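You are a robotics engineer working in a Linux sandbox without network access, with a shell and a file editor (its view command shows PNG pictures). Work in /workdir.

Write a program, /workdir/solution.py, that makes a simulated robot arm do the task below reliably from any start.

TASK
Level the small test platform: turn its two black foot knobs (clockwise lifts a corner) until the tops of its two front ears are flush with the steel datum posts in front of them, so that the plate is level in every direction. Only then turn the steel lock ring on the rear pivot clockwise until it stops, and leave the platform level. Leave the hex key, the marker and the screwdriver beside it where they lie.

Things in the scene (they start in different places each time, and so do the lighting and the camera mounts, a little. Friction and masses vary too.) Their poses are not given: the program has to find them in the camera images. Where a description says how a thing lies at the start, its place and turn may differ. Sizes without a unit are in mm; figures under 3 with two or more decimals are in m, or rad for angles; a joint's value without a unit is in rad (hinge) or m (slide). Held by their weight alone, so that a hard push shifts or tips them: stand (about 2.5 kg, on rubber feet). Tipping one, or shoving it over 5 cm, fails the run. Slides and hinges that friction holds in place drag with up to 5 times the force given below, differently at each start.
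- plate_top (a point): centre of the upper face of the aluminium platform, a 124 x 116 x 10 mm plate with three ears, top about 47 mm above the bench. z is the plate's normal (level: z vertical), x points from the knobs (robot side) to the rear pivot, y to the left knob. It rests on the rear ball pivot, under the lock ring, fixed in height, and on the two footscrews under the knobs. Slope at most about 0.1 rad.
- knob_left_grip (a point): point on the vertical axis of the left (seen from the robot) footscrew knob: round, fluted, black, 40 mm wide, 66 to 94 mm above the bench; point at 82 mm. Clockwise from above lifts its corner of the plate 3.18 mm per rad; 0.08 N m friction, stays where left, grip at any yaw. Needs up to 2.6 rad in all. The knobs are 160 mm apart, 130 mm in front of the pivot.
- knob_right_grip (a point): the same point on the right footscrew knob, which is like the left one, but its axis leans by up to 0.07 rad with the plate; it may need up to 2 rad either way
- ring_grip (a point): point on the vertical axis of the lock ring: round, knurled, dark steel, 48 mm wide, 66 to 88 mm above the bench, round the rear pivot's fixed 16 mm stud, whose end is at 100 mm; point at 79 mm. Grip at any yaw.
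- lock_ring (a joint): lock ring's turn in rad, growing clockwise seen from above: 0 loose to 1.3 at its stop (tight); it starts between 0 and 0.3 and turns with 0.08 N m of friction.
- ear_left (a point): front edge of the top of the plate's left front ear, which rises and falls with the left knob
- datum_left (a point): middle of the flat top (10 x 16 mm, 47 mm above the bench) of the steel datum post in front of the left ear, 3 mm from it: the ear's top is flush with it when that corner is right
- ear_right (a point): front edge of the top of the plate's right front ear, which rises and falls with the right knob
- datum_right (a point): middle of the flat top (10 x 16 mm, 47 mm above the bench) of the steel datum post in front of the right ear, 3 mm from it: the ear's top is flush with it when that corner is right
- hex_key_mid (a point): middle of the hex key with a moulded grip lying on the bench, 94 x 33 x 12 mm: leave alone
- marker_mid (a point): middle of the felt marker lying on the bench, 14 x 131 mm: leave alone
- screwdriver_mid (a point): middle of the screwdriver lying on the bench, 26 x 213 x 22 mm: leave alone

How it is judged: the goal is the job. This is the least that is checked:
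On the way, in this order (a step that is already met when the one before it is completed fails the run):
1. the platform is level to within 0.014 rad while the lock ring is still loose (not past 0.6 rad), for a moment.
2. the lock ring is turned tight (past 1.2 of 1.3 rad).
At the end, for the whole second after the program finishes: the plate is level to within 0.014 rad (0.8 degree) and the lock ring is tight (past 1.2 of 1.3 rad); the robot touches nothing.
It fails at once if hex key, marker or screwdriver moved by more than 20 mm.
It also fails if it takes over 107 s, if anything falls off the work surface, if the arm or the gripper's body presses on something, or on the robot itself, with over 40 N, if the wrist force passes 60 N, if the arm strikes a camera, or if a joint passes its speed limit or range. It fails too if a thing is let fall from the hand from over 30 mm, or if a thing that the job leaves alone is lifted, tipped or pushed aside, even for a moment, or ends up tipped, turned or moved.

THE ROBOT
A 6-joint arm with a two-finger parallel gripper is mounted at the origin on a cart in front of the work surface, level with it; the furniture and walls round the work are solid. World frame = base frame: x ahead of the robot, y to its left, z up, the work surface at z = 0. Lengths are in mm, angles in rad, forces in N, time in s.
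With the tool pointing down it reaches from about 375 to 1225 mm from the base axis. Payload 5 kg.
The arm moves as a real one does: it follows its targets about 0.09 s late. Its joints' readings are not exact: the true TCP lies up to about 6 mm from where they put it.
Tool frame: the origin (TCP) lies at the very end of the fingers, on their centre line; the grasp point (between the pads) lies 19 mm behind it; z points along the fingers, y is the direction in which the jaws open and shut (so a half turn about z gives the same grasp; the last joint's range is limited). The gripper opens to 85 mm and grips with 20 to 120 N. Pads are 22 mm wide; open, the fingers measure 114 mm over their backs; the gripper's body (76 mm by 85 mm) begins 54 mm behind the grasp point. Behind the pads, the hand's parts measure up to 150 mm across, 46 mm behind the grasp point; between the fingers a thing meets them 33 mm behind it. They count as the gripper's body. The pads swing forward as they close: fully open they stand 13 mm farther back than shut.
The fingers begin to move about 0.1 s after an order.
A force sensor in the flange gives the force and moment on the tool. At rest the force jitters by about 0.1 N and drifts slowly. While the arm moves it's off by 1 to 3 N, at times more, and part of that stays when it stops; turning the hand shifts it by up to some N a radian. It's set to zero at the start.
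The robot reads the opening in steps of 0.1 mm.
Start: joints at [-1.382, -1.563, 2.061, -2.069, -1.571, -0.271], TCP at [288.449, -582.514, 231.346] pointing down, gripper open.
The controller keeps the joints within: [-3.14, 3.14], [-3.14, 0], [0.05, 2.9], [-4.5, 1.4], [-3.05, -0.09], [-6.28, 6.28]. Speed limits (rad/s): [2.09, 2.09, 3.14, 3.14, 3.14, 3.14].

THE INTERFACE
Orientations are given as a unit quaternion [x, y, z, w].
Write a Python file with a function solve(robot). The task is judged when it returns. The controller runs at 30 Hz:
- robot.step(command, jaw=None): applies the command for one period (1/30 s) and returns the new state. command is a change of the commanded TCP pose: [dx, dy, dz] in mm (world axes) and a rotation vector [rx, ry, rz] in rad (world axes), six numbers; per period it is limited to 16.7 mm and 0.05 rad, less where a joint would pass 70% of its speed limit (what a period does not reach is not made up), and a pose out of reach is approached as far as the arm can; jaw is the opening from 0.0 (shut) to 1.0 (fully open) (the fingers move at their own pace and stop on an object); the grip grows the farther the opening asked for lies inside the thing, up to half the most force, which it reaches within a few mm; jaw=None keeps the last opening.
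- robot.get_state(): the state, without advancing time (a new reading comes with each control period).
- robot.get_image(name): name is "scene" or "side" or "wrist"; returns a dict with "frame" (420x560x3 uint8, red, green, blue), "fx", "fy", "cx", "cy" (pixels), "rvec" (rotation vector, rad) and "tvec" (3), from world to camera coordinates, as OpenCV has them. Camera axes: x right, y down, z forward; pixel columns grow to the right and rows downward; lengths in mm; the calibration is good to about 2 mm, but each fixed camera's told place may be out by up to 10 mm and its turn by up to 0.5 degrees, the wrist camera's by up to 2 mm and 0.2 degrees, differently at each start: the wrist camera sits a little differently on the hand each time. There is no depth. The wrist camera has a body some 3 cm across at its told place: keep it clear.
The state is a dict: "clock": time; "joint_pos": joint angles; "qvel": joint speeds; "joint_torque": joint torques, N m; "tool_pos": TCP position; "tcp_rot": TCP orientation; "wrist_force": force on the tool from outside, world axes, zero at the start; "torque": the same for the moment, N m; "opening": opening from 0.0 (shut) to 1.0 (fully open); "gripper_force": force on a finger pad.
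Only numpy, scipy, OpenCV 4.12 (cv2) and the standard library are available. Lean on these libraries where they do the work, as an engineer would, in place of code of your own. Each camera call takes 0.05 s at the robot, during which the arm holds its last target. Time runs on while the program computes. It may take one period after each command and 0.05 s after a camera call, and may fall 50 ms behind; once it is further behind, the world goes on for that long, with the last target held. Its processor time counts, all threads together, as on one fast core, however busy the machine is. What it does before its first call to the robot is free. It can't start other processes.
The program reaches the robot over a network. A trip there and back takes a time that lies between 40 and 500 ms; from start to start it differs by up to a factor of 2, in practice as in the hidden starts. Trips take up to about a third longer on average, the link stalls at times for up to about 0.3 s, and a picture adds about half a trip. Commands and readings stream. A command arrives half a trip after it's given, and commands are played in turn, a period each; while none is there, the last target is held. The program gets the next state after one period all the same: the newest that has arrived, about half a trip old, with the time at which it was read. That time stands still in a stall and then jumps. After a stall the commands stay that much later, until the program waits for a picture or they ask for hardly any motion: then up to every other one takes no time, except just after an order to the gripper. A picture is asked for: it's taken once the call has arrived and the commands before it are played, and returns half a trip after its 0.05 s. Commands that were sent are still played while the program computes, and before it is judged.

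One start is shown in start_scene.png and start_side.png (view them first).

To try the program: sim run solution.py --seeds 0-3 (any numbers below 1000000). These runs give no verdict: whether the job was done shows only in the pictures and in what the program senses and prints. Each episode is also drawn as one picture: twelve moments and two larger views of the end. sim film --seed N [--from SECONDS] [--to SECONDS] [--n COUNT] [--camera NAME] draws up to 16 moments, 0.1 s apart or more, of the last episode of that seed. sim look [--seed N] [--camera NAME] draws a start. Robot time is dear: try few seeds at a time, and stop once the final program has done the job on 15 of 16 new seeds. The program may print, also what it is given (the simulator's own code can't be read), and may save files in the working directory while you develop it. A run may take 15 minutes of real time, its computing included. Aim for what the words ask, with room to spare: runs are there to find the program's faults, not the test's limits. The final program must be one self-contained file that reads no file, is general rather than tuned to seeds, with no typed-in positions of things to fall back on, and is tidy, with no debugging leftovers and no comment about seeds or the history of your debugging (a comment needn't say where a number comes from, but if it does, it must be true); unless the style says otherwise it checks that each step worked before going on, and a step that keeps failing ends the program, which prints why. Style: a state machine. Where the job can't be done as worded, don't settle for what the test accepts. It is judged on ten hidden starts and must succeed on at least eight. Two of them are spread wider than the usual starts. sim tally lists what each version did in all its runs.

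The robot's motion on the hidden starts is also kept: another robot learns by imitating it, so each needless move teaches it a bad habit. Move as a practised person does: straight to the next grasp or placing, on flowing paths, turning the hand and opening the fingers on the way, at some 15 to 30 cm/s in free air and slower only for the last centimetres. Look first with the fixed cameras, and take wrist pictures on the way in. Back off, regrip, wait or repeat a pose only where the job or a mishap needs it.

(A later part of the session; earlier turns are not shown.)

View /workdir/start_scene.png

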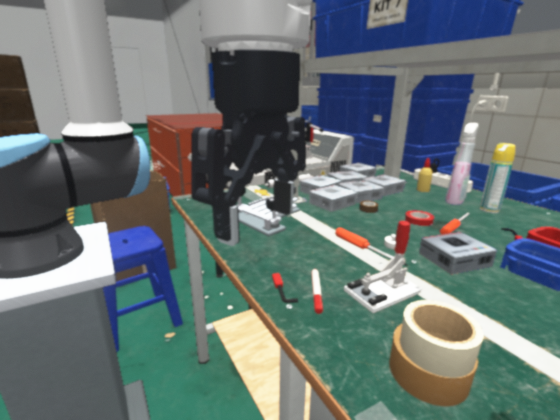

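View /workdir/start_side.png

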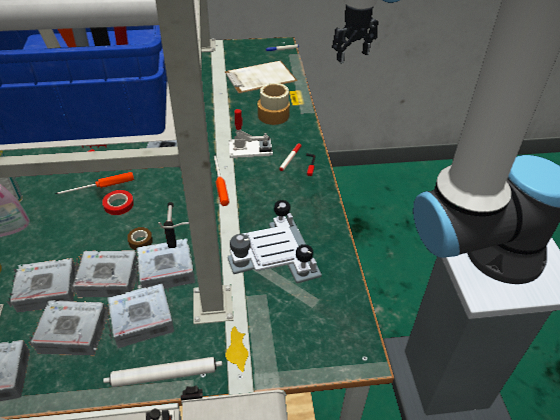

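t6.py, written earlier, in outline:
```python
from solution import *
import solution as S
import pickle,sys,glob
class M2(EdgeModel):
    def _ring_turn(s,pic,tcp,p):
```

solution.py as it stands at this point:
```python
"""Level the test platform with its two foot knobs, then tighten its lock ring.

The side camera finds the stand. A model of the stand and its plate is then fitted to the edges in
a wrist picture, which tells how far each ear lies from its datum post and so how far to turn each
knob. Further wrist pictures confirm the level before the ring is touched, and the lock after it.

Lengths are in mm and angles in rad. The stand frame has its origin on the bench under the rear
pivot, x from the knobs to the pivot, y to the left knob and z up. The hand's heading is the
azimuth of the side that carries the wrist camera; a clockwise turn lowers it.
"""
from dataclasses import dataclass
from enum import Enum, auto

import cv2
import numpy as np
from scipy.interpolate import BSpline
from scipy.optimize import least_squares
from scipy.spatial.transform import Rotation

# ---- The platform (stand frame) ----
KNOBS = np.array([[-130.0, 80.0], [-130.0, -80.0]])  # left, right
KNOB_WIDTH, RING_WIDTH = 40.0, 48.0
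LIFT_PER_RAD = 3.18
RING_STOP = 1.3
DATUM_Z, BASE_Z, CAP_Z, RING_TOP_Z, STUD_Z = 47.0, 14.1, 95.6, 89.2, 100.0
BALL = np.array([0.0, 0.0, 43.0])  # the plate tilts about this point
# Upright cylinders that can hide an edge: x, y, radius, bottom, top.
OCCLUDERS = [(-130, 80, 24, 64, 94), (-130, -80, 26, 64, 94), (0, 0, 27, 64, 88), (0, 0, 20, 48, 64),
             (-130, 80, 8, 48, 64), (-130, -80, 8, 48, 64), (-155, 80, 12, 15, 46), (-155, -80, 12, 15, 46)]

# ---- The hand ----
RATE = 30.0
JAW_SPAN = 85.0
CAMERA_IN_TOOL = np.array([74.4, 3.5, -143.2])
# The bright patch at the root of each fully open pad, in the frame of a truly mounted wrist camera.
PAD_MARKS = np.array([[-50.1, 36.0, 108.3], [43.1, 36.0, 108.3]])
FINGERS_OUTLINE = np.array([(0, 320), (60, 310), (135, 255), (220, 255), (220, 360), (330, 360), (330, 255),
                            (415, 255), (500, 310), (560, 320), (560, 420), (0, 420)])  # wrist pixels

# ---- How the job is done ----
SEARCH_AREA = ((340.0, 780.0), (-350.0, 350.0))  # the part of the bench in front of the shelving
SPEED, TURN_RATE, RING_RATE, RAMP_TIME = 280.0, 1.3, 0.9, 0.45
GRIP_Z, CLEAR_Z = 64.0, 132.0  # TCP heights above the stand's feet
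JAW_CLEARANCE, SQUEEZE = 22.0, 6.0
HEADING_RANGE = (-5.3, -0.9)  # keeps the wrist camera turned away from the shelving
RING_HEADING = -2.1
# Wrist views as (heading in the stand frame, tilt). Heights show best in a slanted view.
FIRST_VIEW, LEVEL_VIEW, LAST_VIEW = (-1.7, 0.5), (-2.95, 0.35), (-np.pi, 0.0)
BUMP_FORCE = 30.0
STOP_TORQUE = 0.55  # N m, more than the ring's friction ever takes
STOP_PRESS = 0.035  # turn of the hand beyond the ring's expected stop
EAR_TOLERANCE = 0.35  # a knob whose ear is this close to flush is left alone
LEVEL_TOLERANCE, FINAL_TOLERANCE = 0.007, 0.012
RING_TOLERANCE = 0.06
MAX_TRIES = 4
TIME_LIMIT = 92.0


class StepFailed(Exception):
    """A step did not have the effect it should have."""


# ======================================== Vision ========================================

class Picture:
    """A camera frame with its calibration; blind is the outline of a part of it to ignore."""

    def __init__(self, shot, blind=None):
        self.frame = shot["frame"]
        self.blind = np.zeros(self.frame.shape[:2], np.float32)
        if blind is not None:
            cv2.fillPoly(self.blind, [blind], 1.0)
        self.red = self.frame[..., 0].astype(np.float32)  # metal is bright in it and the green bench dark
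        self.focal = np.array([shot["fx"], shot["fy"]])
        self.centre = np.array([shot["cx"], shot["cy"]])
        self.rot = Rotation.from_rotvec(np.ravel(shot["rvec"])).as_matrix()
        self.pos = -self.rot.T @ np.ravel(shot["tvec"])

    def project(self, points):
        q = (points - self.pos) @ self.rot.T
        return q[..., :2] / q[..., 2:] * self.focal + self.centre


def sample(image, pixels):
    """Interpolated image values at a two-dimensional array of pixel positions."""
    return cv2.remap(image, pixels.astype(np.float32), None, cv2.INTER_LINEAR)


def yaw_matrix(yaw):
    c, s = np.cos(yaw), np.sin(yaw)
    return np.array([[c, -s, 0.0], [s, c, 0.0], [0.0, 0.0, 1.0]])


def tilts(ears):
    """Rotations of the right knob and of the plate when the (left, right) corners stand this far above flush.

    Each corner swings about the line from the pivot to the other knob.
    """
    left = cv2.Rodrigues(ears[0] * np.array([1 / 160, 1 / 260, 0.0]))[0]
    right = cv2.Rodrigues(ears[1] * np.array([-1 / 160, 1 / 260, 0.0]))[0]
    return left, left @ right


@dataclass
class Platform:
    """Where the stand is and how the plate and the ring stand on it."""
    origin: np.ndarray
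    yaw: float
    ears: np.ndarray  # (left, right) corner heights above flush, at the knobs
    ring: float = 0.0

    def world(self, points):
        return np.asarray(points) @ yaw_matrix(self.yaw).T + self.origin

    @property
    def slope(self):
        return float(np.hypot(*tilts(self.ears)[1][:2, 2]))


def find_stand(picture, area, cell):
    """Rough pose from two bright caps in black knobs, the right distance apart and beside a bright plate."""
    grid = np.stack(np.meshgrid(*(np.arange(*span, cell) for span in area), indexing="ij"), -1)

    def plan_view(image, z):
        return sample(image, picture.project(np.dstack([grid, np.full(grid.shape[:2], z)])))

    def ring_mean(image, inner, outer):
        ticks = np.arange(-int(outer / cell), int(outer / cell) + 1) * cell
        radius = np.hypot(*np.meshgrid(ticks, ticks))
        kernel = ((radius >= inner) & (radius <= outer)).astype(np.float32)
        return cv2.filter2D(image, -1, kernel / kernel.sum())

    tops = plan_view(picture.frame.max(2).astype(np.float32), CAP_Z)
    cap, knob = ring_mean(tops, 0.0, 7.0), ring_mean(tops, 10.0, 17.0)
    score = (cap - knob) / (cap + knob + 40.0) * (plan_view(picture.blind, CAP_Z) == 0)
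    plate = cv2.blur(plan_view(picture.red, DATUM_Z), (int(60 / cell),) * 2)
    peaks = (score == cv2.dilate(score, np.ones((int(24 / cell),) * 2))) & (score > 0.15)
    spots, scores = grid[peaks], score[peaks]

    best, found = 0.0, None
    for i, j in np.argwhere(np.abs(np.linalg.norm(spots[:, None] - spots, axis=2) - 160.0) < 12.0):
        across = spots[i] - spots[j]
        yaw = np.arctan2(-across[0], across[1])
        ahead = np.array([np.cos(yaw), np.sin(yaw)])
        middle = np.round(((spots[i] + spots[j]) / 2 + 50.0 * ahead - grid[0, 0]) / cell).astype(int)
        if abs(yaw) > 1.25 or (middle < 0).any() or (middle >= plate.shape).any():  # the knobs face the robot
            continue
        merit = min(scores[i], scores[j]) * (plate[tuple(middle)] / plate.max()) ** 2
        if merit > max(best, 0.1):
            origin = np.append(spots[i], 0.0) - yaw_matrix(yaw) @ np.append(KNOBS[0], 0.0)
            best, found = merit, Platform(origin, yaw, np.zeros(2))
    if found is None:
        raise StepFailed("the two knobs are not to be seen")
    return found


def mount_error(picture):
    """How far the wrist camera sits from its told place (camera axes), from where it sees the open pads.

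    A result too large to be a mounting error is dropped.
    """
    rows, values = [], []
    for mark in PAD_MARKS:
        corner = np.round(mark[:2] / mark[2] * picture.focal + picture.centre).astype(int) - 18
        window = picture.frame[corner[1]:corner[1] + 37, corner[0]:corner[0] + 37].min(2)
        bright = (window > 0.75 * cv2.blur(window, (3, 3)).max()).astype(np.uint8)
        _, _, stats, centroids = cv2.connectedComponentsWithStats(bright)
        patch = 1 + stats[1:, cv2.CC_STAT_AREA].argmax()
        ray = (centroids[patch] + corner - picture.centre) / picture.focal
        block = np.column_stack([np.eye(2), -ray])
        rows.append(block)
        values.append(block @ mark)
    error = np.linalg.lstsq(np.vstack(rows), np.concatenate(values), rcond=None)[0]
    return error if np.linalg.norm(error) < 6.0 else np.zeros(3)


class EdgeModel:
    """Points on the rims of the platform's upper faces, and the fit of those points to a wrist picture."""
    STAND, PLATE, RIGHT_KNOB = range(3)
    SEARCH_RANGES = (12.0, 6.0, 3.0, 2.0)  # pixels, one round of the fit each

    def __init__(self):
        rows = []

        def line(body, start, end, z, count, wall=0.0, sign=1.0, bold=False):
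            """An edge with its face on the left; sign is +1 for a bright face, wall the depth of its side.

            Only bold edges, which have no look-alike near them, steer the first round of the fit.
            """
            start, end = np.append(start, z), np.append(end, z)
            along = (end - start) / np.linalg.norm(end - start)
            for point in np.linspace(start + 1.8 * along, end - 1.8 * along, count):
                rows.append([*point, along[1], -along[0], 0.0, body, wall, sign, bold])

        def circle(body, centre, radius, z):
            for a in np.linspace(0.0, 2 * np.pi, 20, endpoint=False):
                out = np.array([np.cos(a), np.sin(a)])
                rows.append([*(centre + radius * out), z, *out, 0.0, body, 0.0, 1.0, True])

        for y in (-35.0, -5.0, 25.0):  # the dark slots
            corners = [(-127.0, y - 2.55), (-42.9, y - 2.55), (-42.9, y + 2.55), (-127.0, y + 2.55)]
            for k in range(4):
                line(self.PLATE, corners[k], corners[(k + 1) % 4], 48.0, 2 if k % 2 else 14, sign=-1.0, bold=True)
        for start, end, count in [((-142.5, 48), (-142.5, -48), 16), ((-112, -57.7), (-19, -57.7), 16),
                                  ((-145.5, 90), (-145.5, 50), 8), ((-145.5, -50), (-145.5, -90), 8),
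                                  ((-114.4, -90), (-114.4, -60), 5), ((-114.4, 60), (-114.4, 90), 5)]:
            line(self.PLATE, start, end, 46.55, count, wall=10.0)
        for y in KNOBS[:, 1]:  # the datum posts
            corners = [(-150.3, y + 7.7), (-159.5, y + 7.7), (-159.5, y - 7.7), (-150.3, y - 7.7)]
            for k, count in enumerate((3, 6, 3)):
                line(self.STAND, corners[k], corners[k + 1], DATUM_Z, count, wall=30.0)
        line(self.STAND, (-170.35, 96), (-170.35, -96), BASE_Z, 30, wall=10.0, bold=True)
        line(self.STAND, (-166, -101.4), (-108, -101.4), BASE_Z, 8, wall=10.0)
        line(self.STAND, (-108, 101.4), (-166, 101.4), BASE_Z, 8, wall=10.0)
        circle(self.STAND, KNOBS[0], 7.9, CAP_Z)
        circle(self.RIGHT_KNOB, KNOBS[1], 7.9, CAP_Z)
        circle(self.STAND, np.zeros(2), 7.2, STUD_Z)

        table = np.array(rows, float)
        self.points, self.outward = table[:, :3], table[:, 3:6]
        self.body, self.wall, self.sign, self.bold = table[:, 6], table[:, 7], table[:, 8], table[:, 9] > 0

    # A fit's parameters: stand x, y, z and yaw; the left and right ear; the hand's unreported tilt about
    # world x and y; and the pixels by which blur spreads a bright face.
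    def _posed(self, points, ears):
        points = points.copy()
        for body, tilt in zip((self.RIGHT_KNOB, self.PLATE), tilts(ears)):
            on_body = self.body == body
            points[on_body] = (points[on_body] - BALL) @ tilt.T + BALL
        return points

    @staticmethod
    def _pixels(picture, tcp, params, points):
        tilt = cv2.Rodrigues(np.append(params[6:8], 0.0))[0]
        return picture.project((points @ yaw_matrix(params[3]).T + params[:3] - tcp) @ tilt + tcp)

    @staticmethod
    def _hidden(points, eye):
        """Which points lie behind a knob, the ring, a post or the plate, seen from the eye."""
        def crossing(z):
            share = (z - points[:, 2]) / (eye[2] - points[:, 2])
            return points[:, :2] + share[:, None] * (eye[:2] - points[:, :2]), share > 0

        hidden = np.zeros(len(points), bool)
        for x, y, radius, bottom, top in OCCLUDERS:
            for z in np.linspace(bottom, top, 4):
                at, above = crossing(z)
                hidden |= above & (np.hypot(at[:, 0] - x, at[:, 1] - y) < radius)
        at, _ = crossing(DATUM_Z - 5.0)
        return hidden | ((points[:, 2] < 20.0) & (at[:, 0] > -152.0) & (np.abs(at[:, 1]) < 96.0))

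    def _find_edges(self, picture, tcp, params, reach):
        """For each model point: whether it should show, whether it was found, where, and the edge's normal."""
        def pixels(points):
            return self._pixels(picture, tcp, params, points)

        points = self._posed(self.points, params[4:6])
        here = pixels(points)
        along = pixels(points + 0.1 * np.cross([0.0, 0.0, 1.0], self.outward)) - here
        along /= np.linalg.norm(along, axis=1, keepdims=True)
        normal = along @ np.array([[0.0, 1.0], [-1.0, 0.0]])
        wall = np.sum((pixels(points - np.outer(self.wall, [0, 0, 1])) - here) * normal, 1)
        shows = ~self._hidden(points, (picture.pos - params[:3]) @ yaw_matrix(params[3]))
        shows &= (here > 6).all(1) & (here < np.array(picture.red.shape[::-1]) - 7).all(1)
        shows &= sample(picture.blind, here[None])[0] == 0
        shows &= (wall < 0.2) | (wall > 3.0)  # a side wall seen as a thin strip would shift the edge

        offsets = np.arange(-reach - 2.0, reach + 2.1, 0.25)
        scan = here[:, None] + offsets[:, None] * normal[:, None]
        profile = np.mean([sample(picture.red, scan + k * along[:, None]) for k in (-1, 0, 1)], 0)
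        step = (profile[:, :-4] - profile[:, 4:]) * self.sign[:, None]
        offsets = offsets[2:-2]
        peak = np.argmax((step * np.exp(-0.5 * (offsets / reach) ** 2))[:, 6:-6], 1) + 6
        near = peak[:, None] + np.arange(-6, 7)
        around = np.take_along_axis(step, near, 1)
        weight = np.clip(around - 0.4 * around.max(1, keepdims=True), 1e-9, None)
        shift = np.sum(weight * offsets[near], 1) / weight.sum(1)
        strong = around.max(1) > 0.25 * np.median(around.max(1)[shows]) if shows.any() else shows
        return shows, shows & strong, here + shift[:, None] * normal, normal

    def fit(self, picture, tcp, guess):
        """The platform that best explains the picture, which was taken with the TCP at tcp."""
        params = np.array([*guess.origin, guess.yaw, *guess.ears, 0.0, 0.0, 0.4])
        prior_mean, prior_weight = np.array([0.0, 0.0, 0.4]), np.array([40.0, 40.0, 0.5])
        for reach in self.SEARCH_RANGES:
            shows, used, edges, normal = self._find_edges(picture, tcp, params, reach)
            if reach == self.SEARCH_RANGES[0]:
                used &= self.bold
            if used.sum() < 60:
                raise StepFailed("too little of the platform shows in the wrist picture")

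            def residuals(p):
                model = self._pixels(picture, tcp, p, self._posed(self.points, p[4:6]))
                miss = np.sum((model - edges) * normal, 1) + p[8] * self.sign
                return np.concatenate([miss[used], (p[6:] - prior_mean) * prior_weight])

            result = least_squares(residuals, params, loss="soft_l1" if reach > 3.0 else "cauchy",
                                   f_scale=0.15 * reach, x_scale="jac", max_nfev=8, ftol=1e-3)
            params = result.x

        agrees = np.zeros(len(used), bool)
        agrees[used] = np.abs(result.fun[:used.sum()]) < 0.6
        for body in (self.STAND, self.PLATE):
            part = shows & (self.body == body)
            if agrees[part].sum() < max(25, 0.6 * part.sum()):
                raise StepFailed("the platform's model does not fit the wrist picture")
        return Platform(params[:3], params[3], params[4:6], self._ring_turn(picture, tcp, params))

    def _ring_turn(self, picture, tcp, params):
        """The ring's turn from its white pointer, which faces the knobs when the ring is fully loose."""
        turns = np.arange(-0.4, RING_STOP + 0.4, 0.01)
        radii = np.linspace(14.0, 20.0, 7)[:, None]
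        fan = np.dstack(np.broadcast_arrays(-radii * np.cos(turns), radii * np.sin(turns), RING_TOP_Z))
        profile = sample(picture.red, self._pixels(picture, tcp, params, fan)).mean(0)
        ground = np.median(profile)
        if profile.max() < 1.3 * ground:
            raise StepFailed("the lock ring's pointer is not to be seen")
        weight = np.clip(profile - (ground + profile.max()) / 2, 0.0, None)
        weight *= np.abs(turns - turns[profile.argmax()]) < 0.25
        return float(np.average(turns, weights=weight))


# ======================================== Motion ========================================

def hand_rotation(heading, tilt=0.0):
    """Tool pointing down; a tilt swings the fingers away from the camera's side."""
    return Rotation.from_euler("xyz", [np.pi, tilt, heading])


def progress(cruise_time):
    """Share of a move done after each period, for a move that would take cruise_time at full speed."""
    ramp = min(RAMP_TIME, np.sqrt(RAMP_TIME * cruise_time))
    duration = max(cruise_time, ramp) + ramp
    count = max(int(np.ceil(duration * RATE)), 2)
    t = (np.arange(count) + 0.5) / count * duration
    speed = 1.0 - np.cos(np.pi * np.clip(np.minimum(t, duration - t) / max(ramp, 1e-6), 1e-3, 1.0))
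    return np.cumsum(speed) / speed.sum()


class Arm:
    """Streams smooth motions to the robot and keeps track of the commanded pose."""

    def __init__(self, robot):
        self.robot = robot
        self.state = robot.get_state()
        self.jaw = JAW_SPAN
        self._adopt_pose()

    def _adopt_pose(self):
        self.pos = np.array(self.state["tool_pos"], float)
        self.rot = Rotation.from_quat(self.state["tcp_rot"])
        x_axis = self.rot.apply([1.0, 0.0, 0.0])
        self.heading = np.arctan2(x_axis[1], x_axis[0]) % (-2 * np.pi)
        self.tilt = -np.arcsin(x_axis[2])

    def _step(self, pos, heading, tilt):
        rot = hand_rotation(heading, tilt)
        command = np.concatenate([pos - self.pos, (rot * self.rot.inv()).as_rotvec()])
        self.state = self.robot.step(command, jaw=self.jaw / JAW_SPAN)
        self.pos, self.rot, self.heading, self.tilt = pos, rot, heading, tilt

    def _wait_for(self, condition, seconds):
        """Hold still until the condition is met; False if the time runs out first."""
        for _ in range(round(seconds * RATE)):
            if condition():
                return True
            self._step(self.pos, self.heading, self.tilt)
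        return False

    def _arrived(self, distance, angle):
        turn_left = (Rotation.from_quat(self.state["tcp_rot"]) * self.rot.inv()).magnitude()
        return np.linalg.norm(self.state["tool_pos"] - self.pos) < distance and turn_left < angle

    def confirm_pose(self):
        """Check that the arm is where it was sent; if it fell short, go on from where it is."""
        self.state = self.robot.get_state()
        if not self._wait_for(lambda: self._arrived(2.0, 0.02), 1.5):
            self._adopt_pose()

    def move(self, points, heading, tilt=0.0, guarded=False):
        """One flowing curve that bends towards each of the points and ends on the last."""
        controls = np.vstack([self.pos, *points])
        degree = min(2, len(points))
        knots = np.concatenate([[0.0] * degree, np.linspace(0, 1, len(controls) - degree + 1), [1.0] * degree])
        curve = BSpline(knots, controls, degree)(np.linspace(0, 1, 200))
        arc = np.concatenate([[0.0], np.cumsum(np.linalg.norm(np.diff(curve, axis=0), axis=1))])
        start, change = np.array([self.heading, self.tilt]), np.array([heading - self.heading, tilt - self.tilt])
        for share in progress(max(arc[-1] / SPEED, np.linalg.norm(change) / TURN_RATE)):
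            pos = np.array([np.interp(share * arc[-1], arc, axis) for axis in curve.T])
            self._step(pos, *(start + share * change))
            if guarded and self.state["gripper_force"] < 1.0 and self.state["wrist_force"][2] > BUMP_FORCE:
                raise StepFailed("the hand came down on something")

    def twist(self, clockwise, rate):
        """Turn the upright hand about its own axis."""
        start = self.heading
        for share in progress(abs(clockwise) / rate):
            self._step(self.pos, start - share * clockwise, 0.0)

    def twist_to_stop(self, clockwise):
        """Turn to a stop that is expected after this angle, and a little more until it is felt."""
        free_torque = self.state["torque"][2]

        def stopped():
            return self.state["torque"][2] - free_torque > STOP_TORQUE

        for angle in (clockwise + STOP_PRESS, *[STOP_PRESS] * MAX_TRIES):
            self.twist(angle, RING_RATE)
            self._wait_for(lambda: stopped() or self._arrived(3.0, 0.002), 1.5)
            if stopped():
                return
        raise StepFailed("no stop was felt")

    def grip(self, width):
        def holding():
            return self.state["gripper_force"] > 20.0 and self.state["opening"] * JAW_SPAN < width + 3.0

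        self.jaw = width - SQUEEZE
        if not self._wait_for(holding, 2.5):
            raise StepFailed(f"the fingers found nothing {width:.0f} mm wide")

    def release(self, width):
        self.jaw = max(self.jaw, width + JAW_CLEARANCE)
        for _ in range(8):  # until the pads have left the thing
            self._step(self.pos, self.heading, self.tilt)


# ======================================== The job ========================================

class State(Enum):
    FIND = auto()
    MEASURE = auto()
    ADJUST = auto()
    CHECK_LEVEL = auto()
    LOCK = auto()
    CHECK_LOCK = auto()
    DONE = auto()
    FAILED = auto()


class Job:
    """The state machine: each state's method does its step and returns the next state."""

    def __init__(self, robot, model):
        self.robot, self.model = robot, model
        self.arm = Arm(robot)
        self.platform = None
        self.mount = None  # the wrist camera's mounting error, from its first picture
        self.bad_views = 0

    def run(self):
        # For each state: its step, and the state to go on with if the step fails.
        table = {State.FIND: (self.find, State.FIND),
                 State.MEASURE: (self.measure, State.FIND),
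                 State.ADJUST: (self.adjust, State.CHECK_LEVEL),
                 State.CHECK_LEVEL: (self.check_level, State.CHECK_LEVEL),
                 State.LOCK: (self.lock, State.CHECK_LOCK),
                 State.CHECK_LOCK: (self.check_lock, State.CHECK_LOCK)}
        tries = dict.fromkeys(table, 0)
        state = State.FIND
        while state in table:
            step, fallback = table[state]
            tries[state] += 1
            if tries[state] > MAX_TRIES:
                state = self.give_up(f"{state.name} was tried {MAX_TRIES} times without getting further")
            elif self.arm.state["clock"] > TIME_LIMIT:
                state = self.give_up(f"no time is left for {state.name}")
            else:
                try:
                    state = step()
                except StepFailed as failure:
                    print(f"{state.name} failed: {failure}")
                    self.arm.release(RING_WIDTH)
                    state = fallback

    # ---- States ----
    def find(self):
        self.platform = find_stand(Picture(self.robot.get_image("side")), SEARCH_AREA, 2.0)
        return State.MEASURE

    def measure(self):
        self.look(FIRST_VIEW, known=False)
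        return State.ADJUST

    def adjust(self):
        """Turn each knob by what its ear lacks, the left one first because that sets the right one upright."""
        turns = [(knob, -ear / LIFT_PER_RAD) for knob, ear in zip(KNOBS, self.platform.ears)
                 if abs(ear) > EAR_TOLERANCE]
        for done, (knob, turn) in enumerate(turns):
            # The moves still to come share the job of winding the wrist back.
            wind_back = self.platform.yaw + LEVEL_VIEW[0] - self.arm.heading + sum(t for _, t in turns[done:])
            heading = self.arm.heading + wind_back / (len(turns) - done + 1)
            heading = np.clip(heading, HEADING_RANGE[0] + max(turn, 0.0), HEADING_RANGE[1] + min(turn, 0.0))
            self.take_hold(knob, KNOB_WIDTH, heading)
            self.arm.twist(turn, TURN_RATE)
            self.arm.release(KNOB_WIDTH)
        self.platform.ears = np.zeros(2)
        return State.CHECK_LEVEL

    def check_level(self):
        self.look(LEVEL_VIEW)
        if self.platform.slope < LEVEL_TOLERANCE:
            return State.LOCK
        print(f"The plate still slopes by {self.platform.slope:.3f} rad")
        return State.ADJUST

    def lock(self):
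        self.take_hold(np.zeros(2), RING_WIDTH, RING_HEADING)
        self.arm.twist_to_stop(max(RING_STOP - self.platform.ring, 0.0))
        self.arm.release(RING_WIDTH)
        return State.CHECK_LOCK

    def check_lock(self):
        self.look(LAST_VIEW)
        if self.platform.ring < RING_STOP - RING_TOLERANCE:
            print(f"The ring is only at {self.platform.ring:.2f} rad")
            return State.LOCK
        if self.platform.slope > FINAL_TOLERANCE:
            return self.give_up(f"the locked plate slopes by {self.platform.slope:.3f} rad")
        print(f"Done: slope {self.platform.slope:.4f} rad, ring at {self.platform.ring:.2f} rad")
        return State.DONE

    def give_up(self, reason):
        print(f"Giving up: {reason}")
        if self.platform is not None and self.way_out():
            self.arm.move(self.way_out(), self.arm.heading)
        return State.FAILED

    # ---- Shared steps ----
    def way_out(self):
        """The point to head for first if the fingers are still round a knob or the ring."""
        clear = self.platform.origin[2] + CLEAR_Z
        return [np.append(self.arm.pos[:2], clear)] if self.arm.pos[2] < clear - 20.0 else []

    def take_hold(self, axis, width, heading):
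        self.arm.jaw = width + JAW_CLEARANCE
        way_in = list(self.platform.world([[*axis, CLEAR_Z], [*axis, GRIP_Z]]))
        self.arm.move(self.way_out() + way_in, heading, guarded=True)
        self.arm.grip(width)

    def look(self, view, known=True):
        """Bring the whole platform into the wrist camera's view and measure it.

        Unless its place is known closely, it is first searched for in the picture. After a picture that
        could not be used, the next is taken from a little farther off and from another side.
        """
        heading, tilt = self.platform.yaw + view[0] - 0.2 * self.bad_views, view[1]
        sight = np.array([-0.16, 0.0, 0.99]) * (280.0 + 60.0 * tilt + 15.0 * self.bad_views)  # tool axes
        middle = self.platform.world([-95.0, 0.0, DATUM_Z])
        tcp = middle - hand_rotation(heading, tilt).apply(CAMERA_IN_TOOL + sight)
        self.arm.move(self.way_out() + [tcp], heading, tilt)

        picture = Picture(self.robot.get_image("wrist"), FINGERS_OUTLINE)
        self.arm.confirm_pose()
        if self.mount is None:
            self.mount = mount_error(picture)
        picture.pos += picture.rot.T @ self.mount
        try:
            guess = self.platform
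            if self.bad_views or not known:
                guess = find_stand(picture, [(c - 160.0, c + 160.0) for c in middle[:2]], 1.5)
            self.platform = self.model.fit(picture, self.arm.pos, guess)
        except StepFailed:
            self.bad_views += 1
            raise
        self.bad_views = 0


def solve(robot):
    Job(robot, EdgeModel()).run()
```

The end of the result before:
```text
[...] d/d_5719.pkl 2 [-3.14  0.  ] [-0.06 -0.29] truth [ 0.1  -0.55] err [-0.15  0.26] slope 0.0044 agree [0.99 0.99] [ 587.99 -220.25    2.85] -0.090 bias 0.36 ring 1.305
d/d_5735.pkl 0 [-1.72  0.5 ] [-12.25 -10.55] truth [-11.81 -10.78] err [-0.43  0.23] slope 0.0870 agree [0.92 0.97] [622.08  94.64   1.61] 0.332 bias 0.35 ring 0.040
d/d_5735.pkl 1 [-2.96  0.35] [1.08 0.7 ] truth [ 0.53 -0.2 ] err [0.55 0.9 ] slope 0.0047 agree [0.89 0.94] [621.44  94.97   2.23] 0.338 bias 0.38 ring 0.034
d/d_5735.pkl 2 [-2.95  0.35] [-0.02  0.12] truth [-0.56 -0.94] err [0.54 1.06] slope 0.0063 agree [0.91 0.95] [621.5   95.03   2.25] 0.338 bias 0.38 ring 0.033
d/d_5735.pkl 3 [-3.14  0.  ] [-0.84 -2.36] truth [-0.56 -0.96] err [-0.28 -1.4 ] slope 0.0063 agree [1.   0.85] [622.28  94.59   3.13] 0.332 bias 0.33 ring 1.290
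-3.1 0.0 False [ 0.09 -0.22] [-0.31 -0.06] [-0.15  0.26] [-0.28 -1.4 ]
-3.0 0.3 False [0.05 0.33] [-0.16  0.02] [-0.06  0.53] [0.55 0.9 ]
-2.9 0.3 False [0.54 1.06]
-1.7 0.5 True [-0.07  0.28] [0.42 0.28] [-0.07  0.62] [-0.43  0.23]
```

```bash
cd /workdir; cat > t8.py <<'E'
from t6 import *
class M3(M2):
    def _ring_turn(s,pic,tcp,p):
        sh,us,ed,no=s._find_edges(pic,tcp,p,2.);uv=s._pixels(pic,tcp,p,s._posed(s.points,p[4:6]));mi=((uv-ed)*no).sum(1)+p[8]*s.sign
        f=cv2.resize(pic.frame[:290,110:450,::-1],None,fx=2.7,fy=2.7,interpolation=cv2.INTER_CUBIC)
        T=lambda q:tuple(np.round(((q-[110,0]+.5)*2.7-.5)*16).astype(int).tolist())
        for q,n,m,u in zip(uv,no,mi,us):
            if u: cv2.line(f,T(q),T(q-n*m*15),(0,0,255),1,cv2.LINE_AA,4);cv2.circle(f,T(q),16,(255,0,0),-1,cv2.LINE_AA,4)
        s.img=f
        return super()._ring_turn(pic,tcp,p)
import t6;t6.M=m=M3();o=[]
for f,k,w,p,b,t in each(sys.argv[1]):
    if f'{f[4:8]}:{k}' in sys.argv[2:]: o.append(m.img)
cv2.imwrite('a.png',np.vstack([np.hstack(o[:2]),np.hstack(o[2:])]))
E
python3 t8.py d 5735:0 5735:2 5735:3 5719:1
```

View /workdir/a.png

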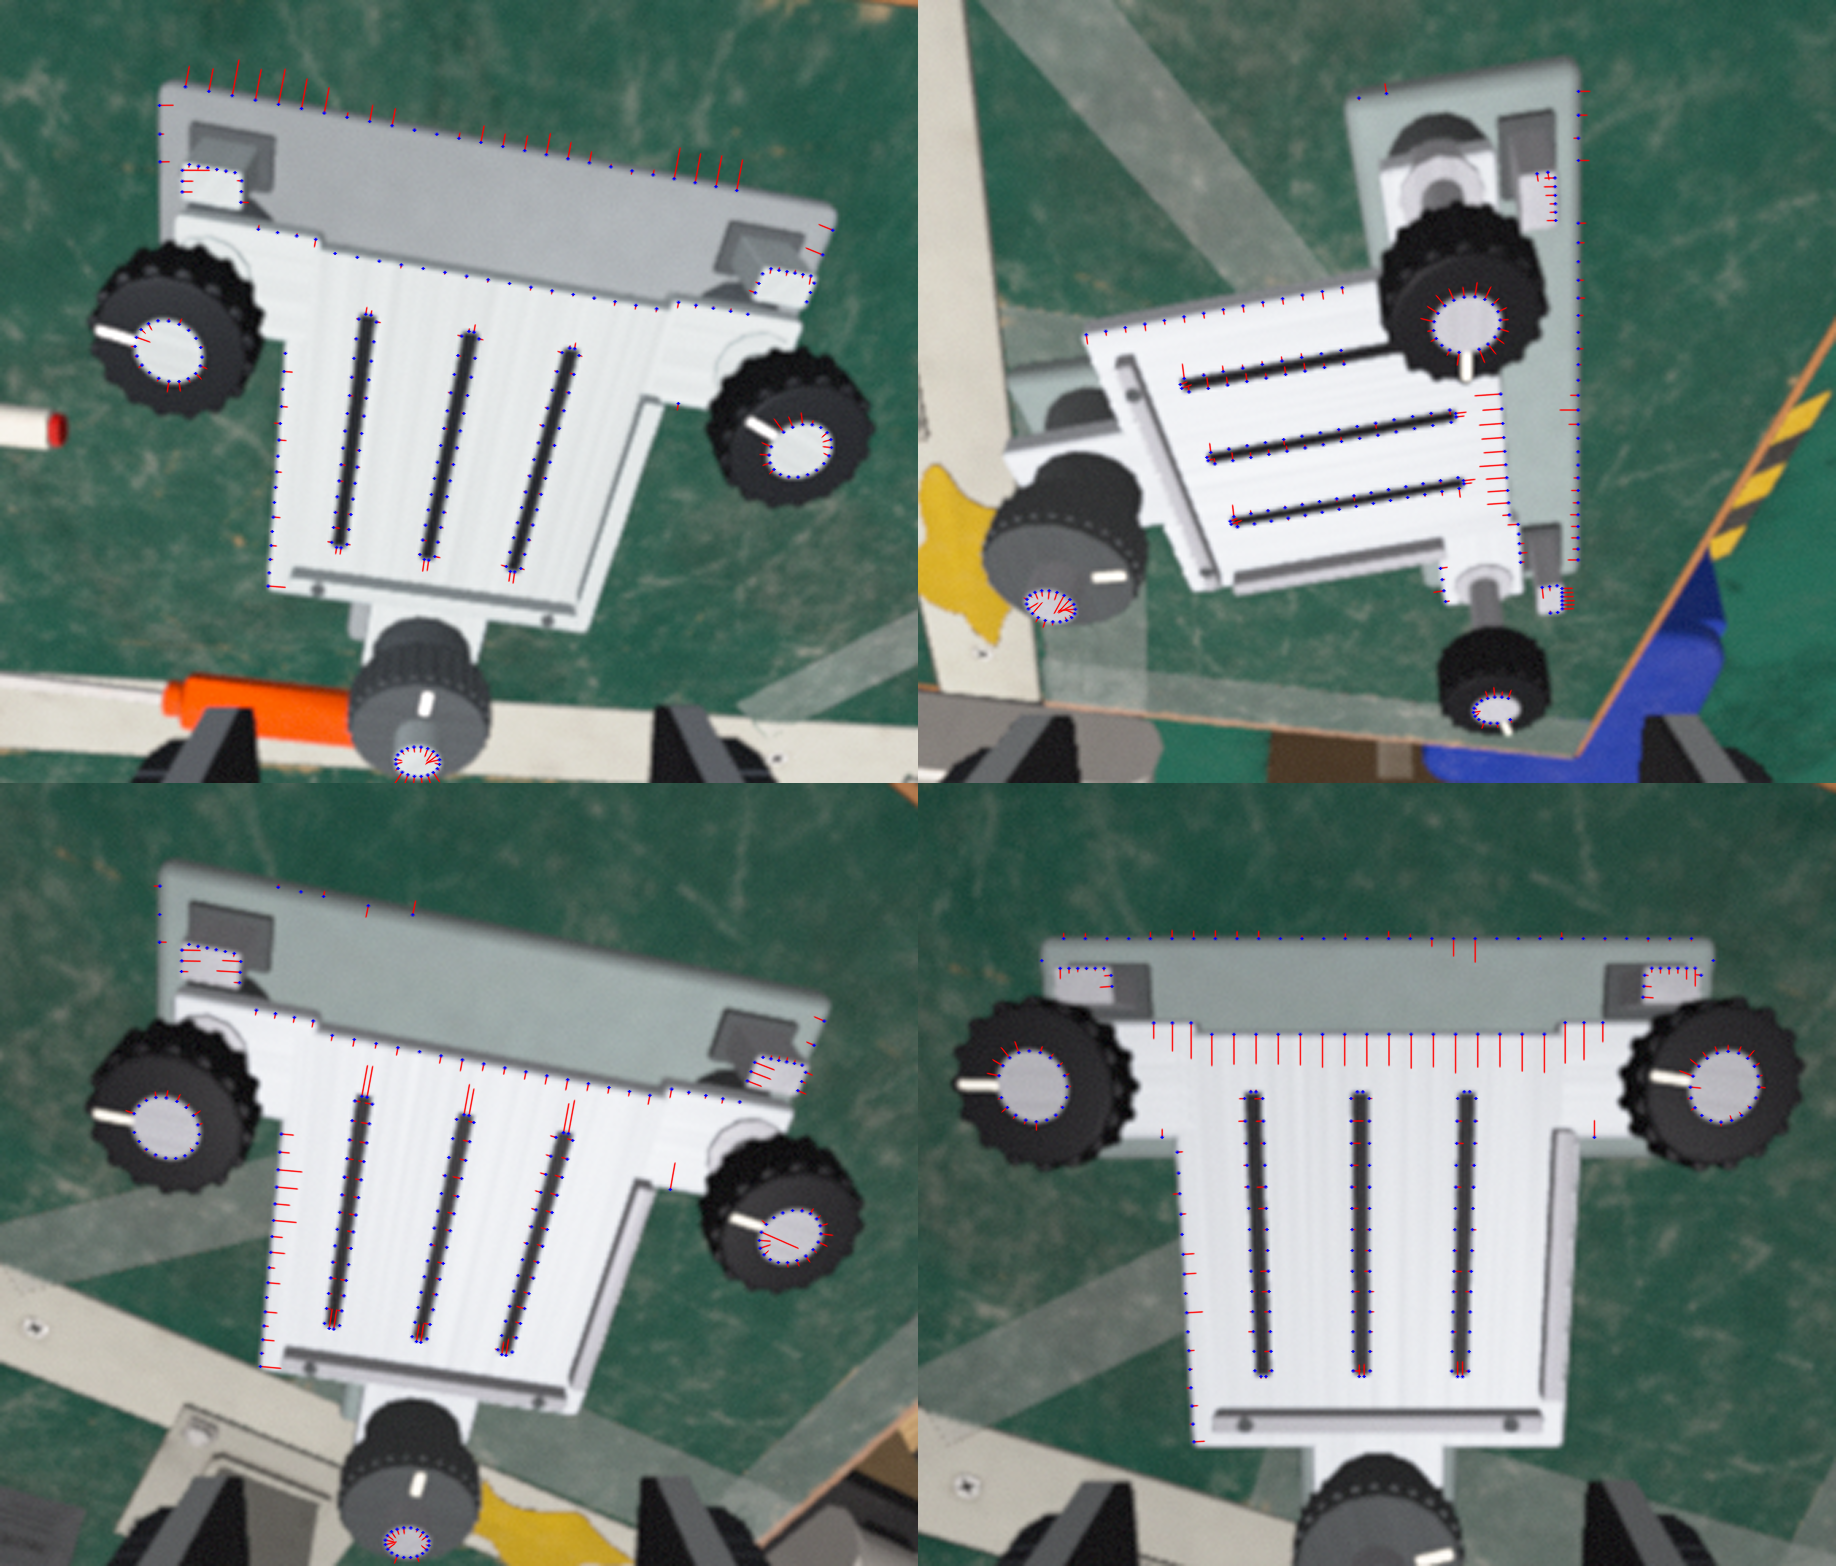

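```bash
cd /workdir; cp solution.py v1.py; python3 - <<'E'
s=open('solution.py').read()
def rep(a,b):
    global s
    assert a in s,a
    s=s.replace(a,b)
a=s.index("    def __init__(self):\n        rows = []");b=s.index("    # A fit's parameters")
s=s[:a]+'''    NOISE = 0.1  # pixels, of one edge point
    # Pixels by which the light may shift a whole edge: the more rounded the edge, the more.
    SLOT_PLAY, CAP_PLAY, STUD_PLAY, POST_PLAY, PLATE_PLAY, BASE_PLAY = 0.05, 0.1, 0.2, 0.25, 0.35, 0.5

    def __init__(self):
        rows, play = [], []

        def add_edge(points, outward, body, edge_play, wall=0.0, sign=1.0, bold=False):
            """sign is +1 for the rim of a bright face and wall the depth of the side below it.

            Only bold edges, which have no look-alike near them, steer the first round of the fit.
            """
            for point, out in zip(points, np.broadcast_to(outward, (len(points), 2))):
                rows.append([*point, *out, 0.0, body, len(play), wall, sign, bold])
            play.append(edge_play)

        def line(start, end, z, count, *args, **kwargs):
            """A straight edge with its face on the left."""
            start, end = np.append(start, z), np.append(end, z)
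            along = (end - start) / np.linalg.norm(end - start)
            add_edge(np.linspace(start + 1.8 * along, end - 1.8 * along, count), [along[1], -along[0]], *args, **kwargs)

        def circle(centre, radius, z, *args):
            for arc in np.linspace(0.0, 2 * np.pi, 24, endpoint=False).reshape(4, -1):
                out = np.column_stack([np.cos(arc), np.sin(arc)])
                add_edge([(*point, z) for point in centre + radius * out], out, *args, bold=True)

        for y in (-35.0, -5.0, 25.0):  # the dark slots
            corners = [(-127.0, y - 2.55), (-42.9, y - 2.55), (-42.9, y + 2.55), (-127.0, y + 2.55)]
            for k, count in enumerate((20, 3, 20, 3)):
                line(corners[k], corners[(k + 1) % 4], 48.0, count, self.PLATE, self.SLOT_PLAY, sign=-1.0, bold=True)
        for start, end, count in [((-142.5, 48), (-142.5, -48), 16), ((-112, -57.7), (-19, -57.7), 16),
                                  ((-145.5, 90), (-145.5, 50), 8), ((-145.5, -50), (-145.5, -90), 8),
                                  ((-114.4, -90), (-114.4, -60), 5), ((-114.4, 60), (-114.4, 90), 5)]:
            line(start, end, 46.55, count, self.PLATE, self.PLATE_PLAY, wall=10.0)
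        for y in KNOBS[:, 1]:  # the datum posts
            corners = [(-150.3, y + 7.7), (-159.5, y + 7.7), (-159.5, y - 7.7), (-150.3, y - 7.7)]
            for k, count in enumerate((3, 6, 3)):
                line(corners[k], corners[k + 1], DATUM_Z, count, self.STAND, self.POST_PLAY, wall=30.0)
        line((-170.35, 96), (-170.35, -96), BASE_Z, 30, self.STAND, self.BASE_PLAY, wall=10.0, bold=True)
        line((-166, -101.4), (-108, -101.4), BASE_Z, 8, self.STAND, self.BASE_PLAY, wall=10.0)
        line((-108, 101.4), (-166, 101.4), BASE_Z, 8, self.STAND, self.BASE_PLAY, wall=10.0)
        circle(KNOBS[0], 7.9, CAP_Z, self.STAND, self.CAP_PLAY)
        circle(KNOBS[1], 7.9, CAP_Z, self.RIGHT_KNOB, self.CAP_PLAY)
        circle(np.zeros(2), 7.2, STUD_Z, self.STAND, self.STUD_PLAY)

        table = np.array(rows, float)
        self.points, self.outward = table[:, :3], table[:, 3:6]
        self.body, self.edge = table[:, 6:8].astype(int).T
        self.wall, self.sign, self.bold = table[:, 8], table[:, 9], table[:, 10] > 0
        self.play = np.array(play)

'''+s[b:]
rep("one round of the fit each\n\n","one round of the fit each\n")
a=s.index("            def residuals(p):");b=s.index("        for body in (self.STAND, self.PLATE):\n            part")
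s=s[:a]+'''            # A shift shared by all the points of an edge counts only as much as that edge's play allows.
            edge = self.edge[used]
            count = np.maximum(np.bincount(edge, minlength=len(self.play)), 1)
            forgiven = (1.0 - 1.0 / np.sqrt(1.0 + count * (self.play / self.NOISE) ** 2)) * (reach <= 3.0)

            def misses(p):
                model = self._pixels(picture, tcp, p, self._posed(self.points, p[4:6]))
                return np.sum((model - edges) * normal, 1) + p[8] * self.sign

            def residuals(p):
                miss = misses(p)[used]
                shared = forgiven * np.bincount(edge, miss, len(self.play)) / count
                return np.concatenate([miss - shared[edge], (p[6:] - prior_mean) * prior_weight])

            params = least_squares(residuals, params, loss="soft_l1" if reach > 3.0 else "cauchy",
                                   f_scale=0.15 * reach, x_scale="jac", max_nfev=8, ftol=1e-3).x

        agrees = used & (np.abs(misses(params)) < 0.5 + self.play[self.edge])
'''+s[b:]
rep("np.array([40.0, 40.0, 0.5])","self.NOISE / np.array([0.004, 0.004, 0.2])")
open('solution.py','w').write(s)
E
python3 t6.py abcd
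```

```text
d/c_5537.pkl 7 the platform's model does not fit the wrist picture
d/c_5538.pkl 7 the platform's model does not fit the wrist picture
-4.7 0.0 False [-0.49  0.18]
-4.6 0.5 False [-0.09  0.09] [-0.13  0.17] [-0.01  0.16]
-4.0 0.5 False [0.03 0.37] [-0.05  0.13] [0.05 0.13]
-4.0 0.6 False [-0.09  0.09] [-0.08  0.11]
-3.8 0.0 False [0.03 0.12]
-3.1 0.0 False [0.22 0.11] [ 0.17 -0.11] [-0.13  0.03] [ 0.31 -0.15] [0.13 0.24] [-0.25  0.04] [-0.1   0.92] [-0.18 -0.22]
-3.1 0.5 False [-0.26  0.06] [-0.01  0.02] [-0.16 -0.09] [-0.38 -0.19] [-0.15 -0.37]
-3.0 0.3 False [-0.11  0.22] [-0.05 -0.13] [-0.18 -0.05] [-0.23 -0.22]
-2.9 0.3 False [-0.25 -0.3 ]
-2.8 0.0 False [-0.08  0.25]
-2.5 0.0 False [ 0.14 -0.09] [ 0.06 -0.04] [ 0.03 -0.17] [ 0.12 -0.15] [0.16 0.08] [0.11 0.08] [-0.25  0.24] [-0.2   0.32] [ 0.29 -0.18] [ 0.27 -0.07]
-2.3 0.5 False [0.06 0.11] [0.06 0.22] [0.06 0.17]
-2.3 0.6 False [0.12 0.21] [-0.01  0.18]
-2.2 0.3 True [0.   0.27] [-0.    0.22] [0.   0.27] [0.04 0.18] [-0.09  0.41]
-1.8 0.0 False [-7.64  0.01]
-1.7 0.5 True [0.13 0.32] [0.53 0.38] [0.07 0.43] [ 0.19 -0.01]
-1.5 0.5 False [0.06 0.08] [-0.14  0.26] [-0.17  0.13]
-0.9 0.0 False [0.   0.25]
```

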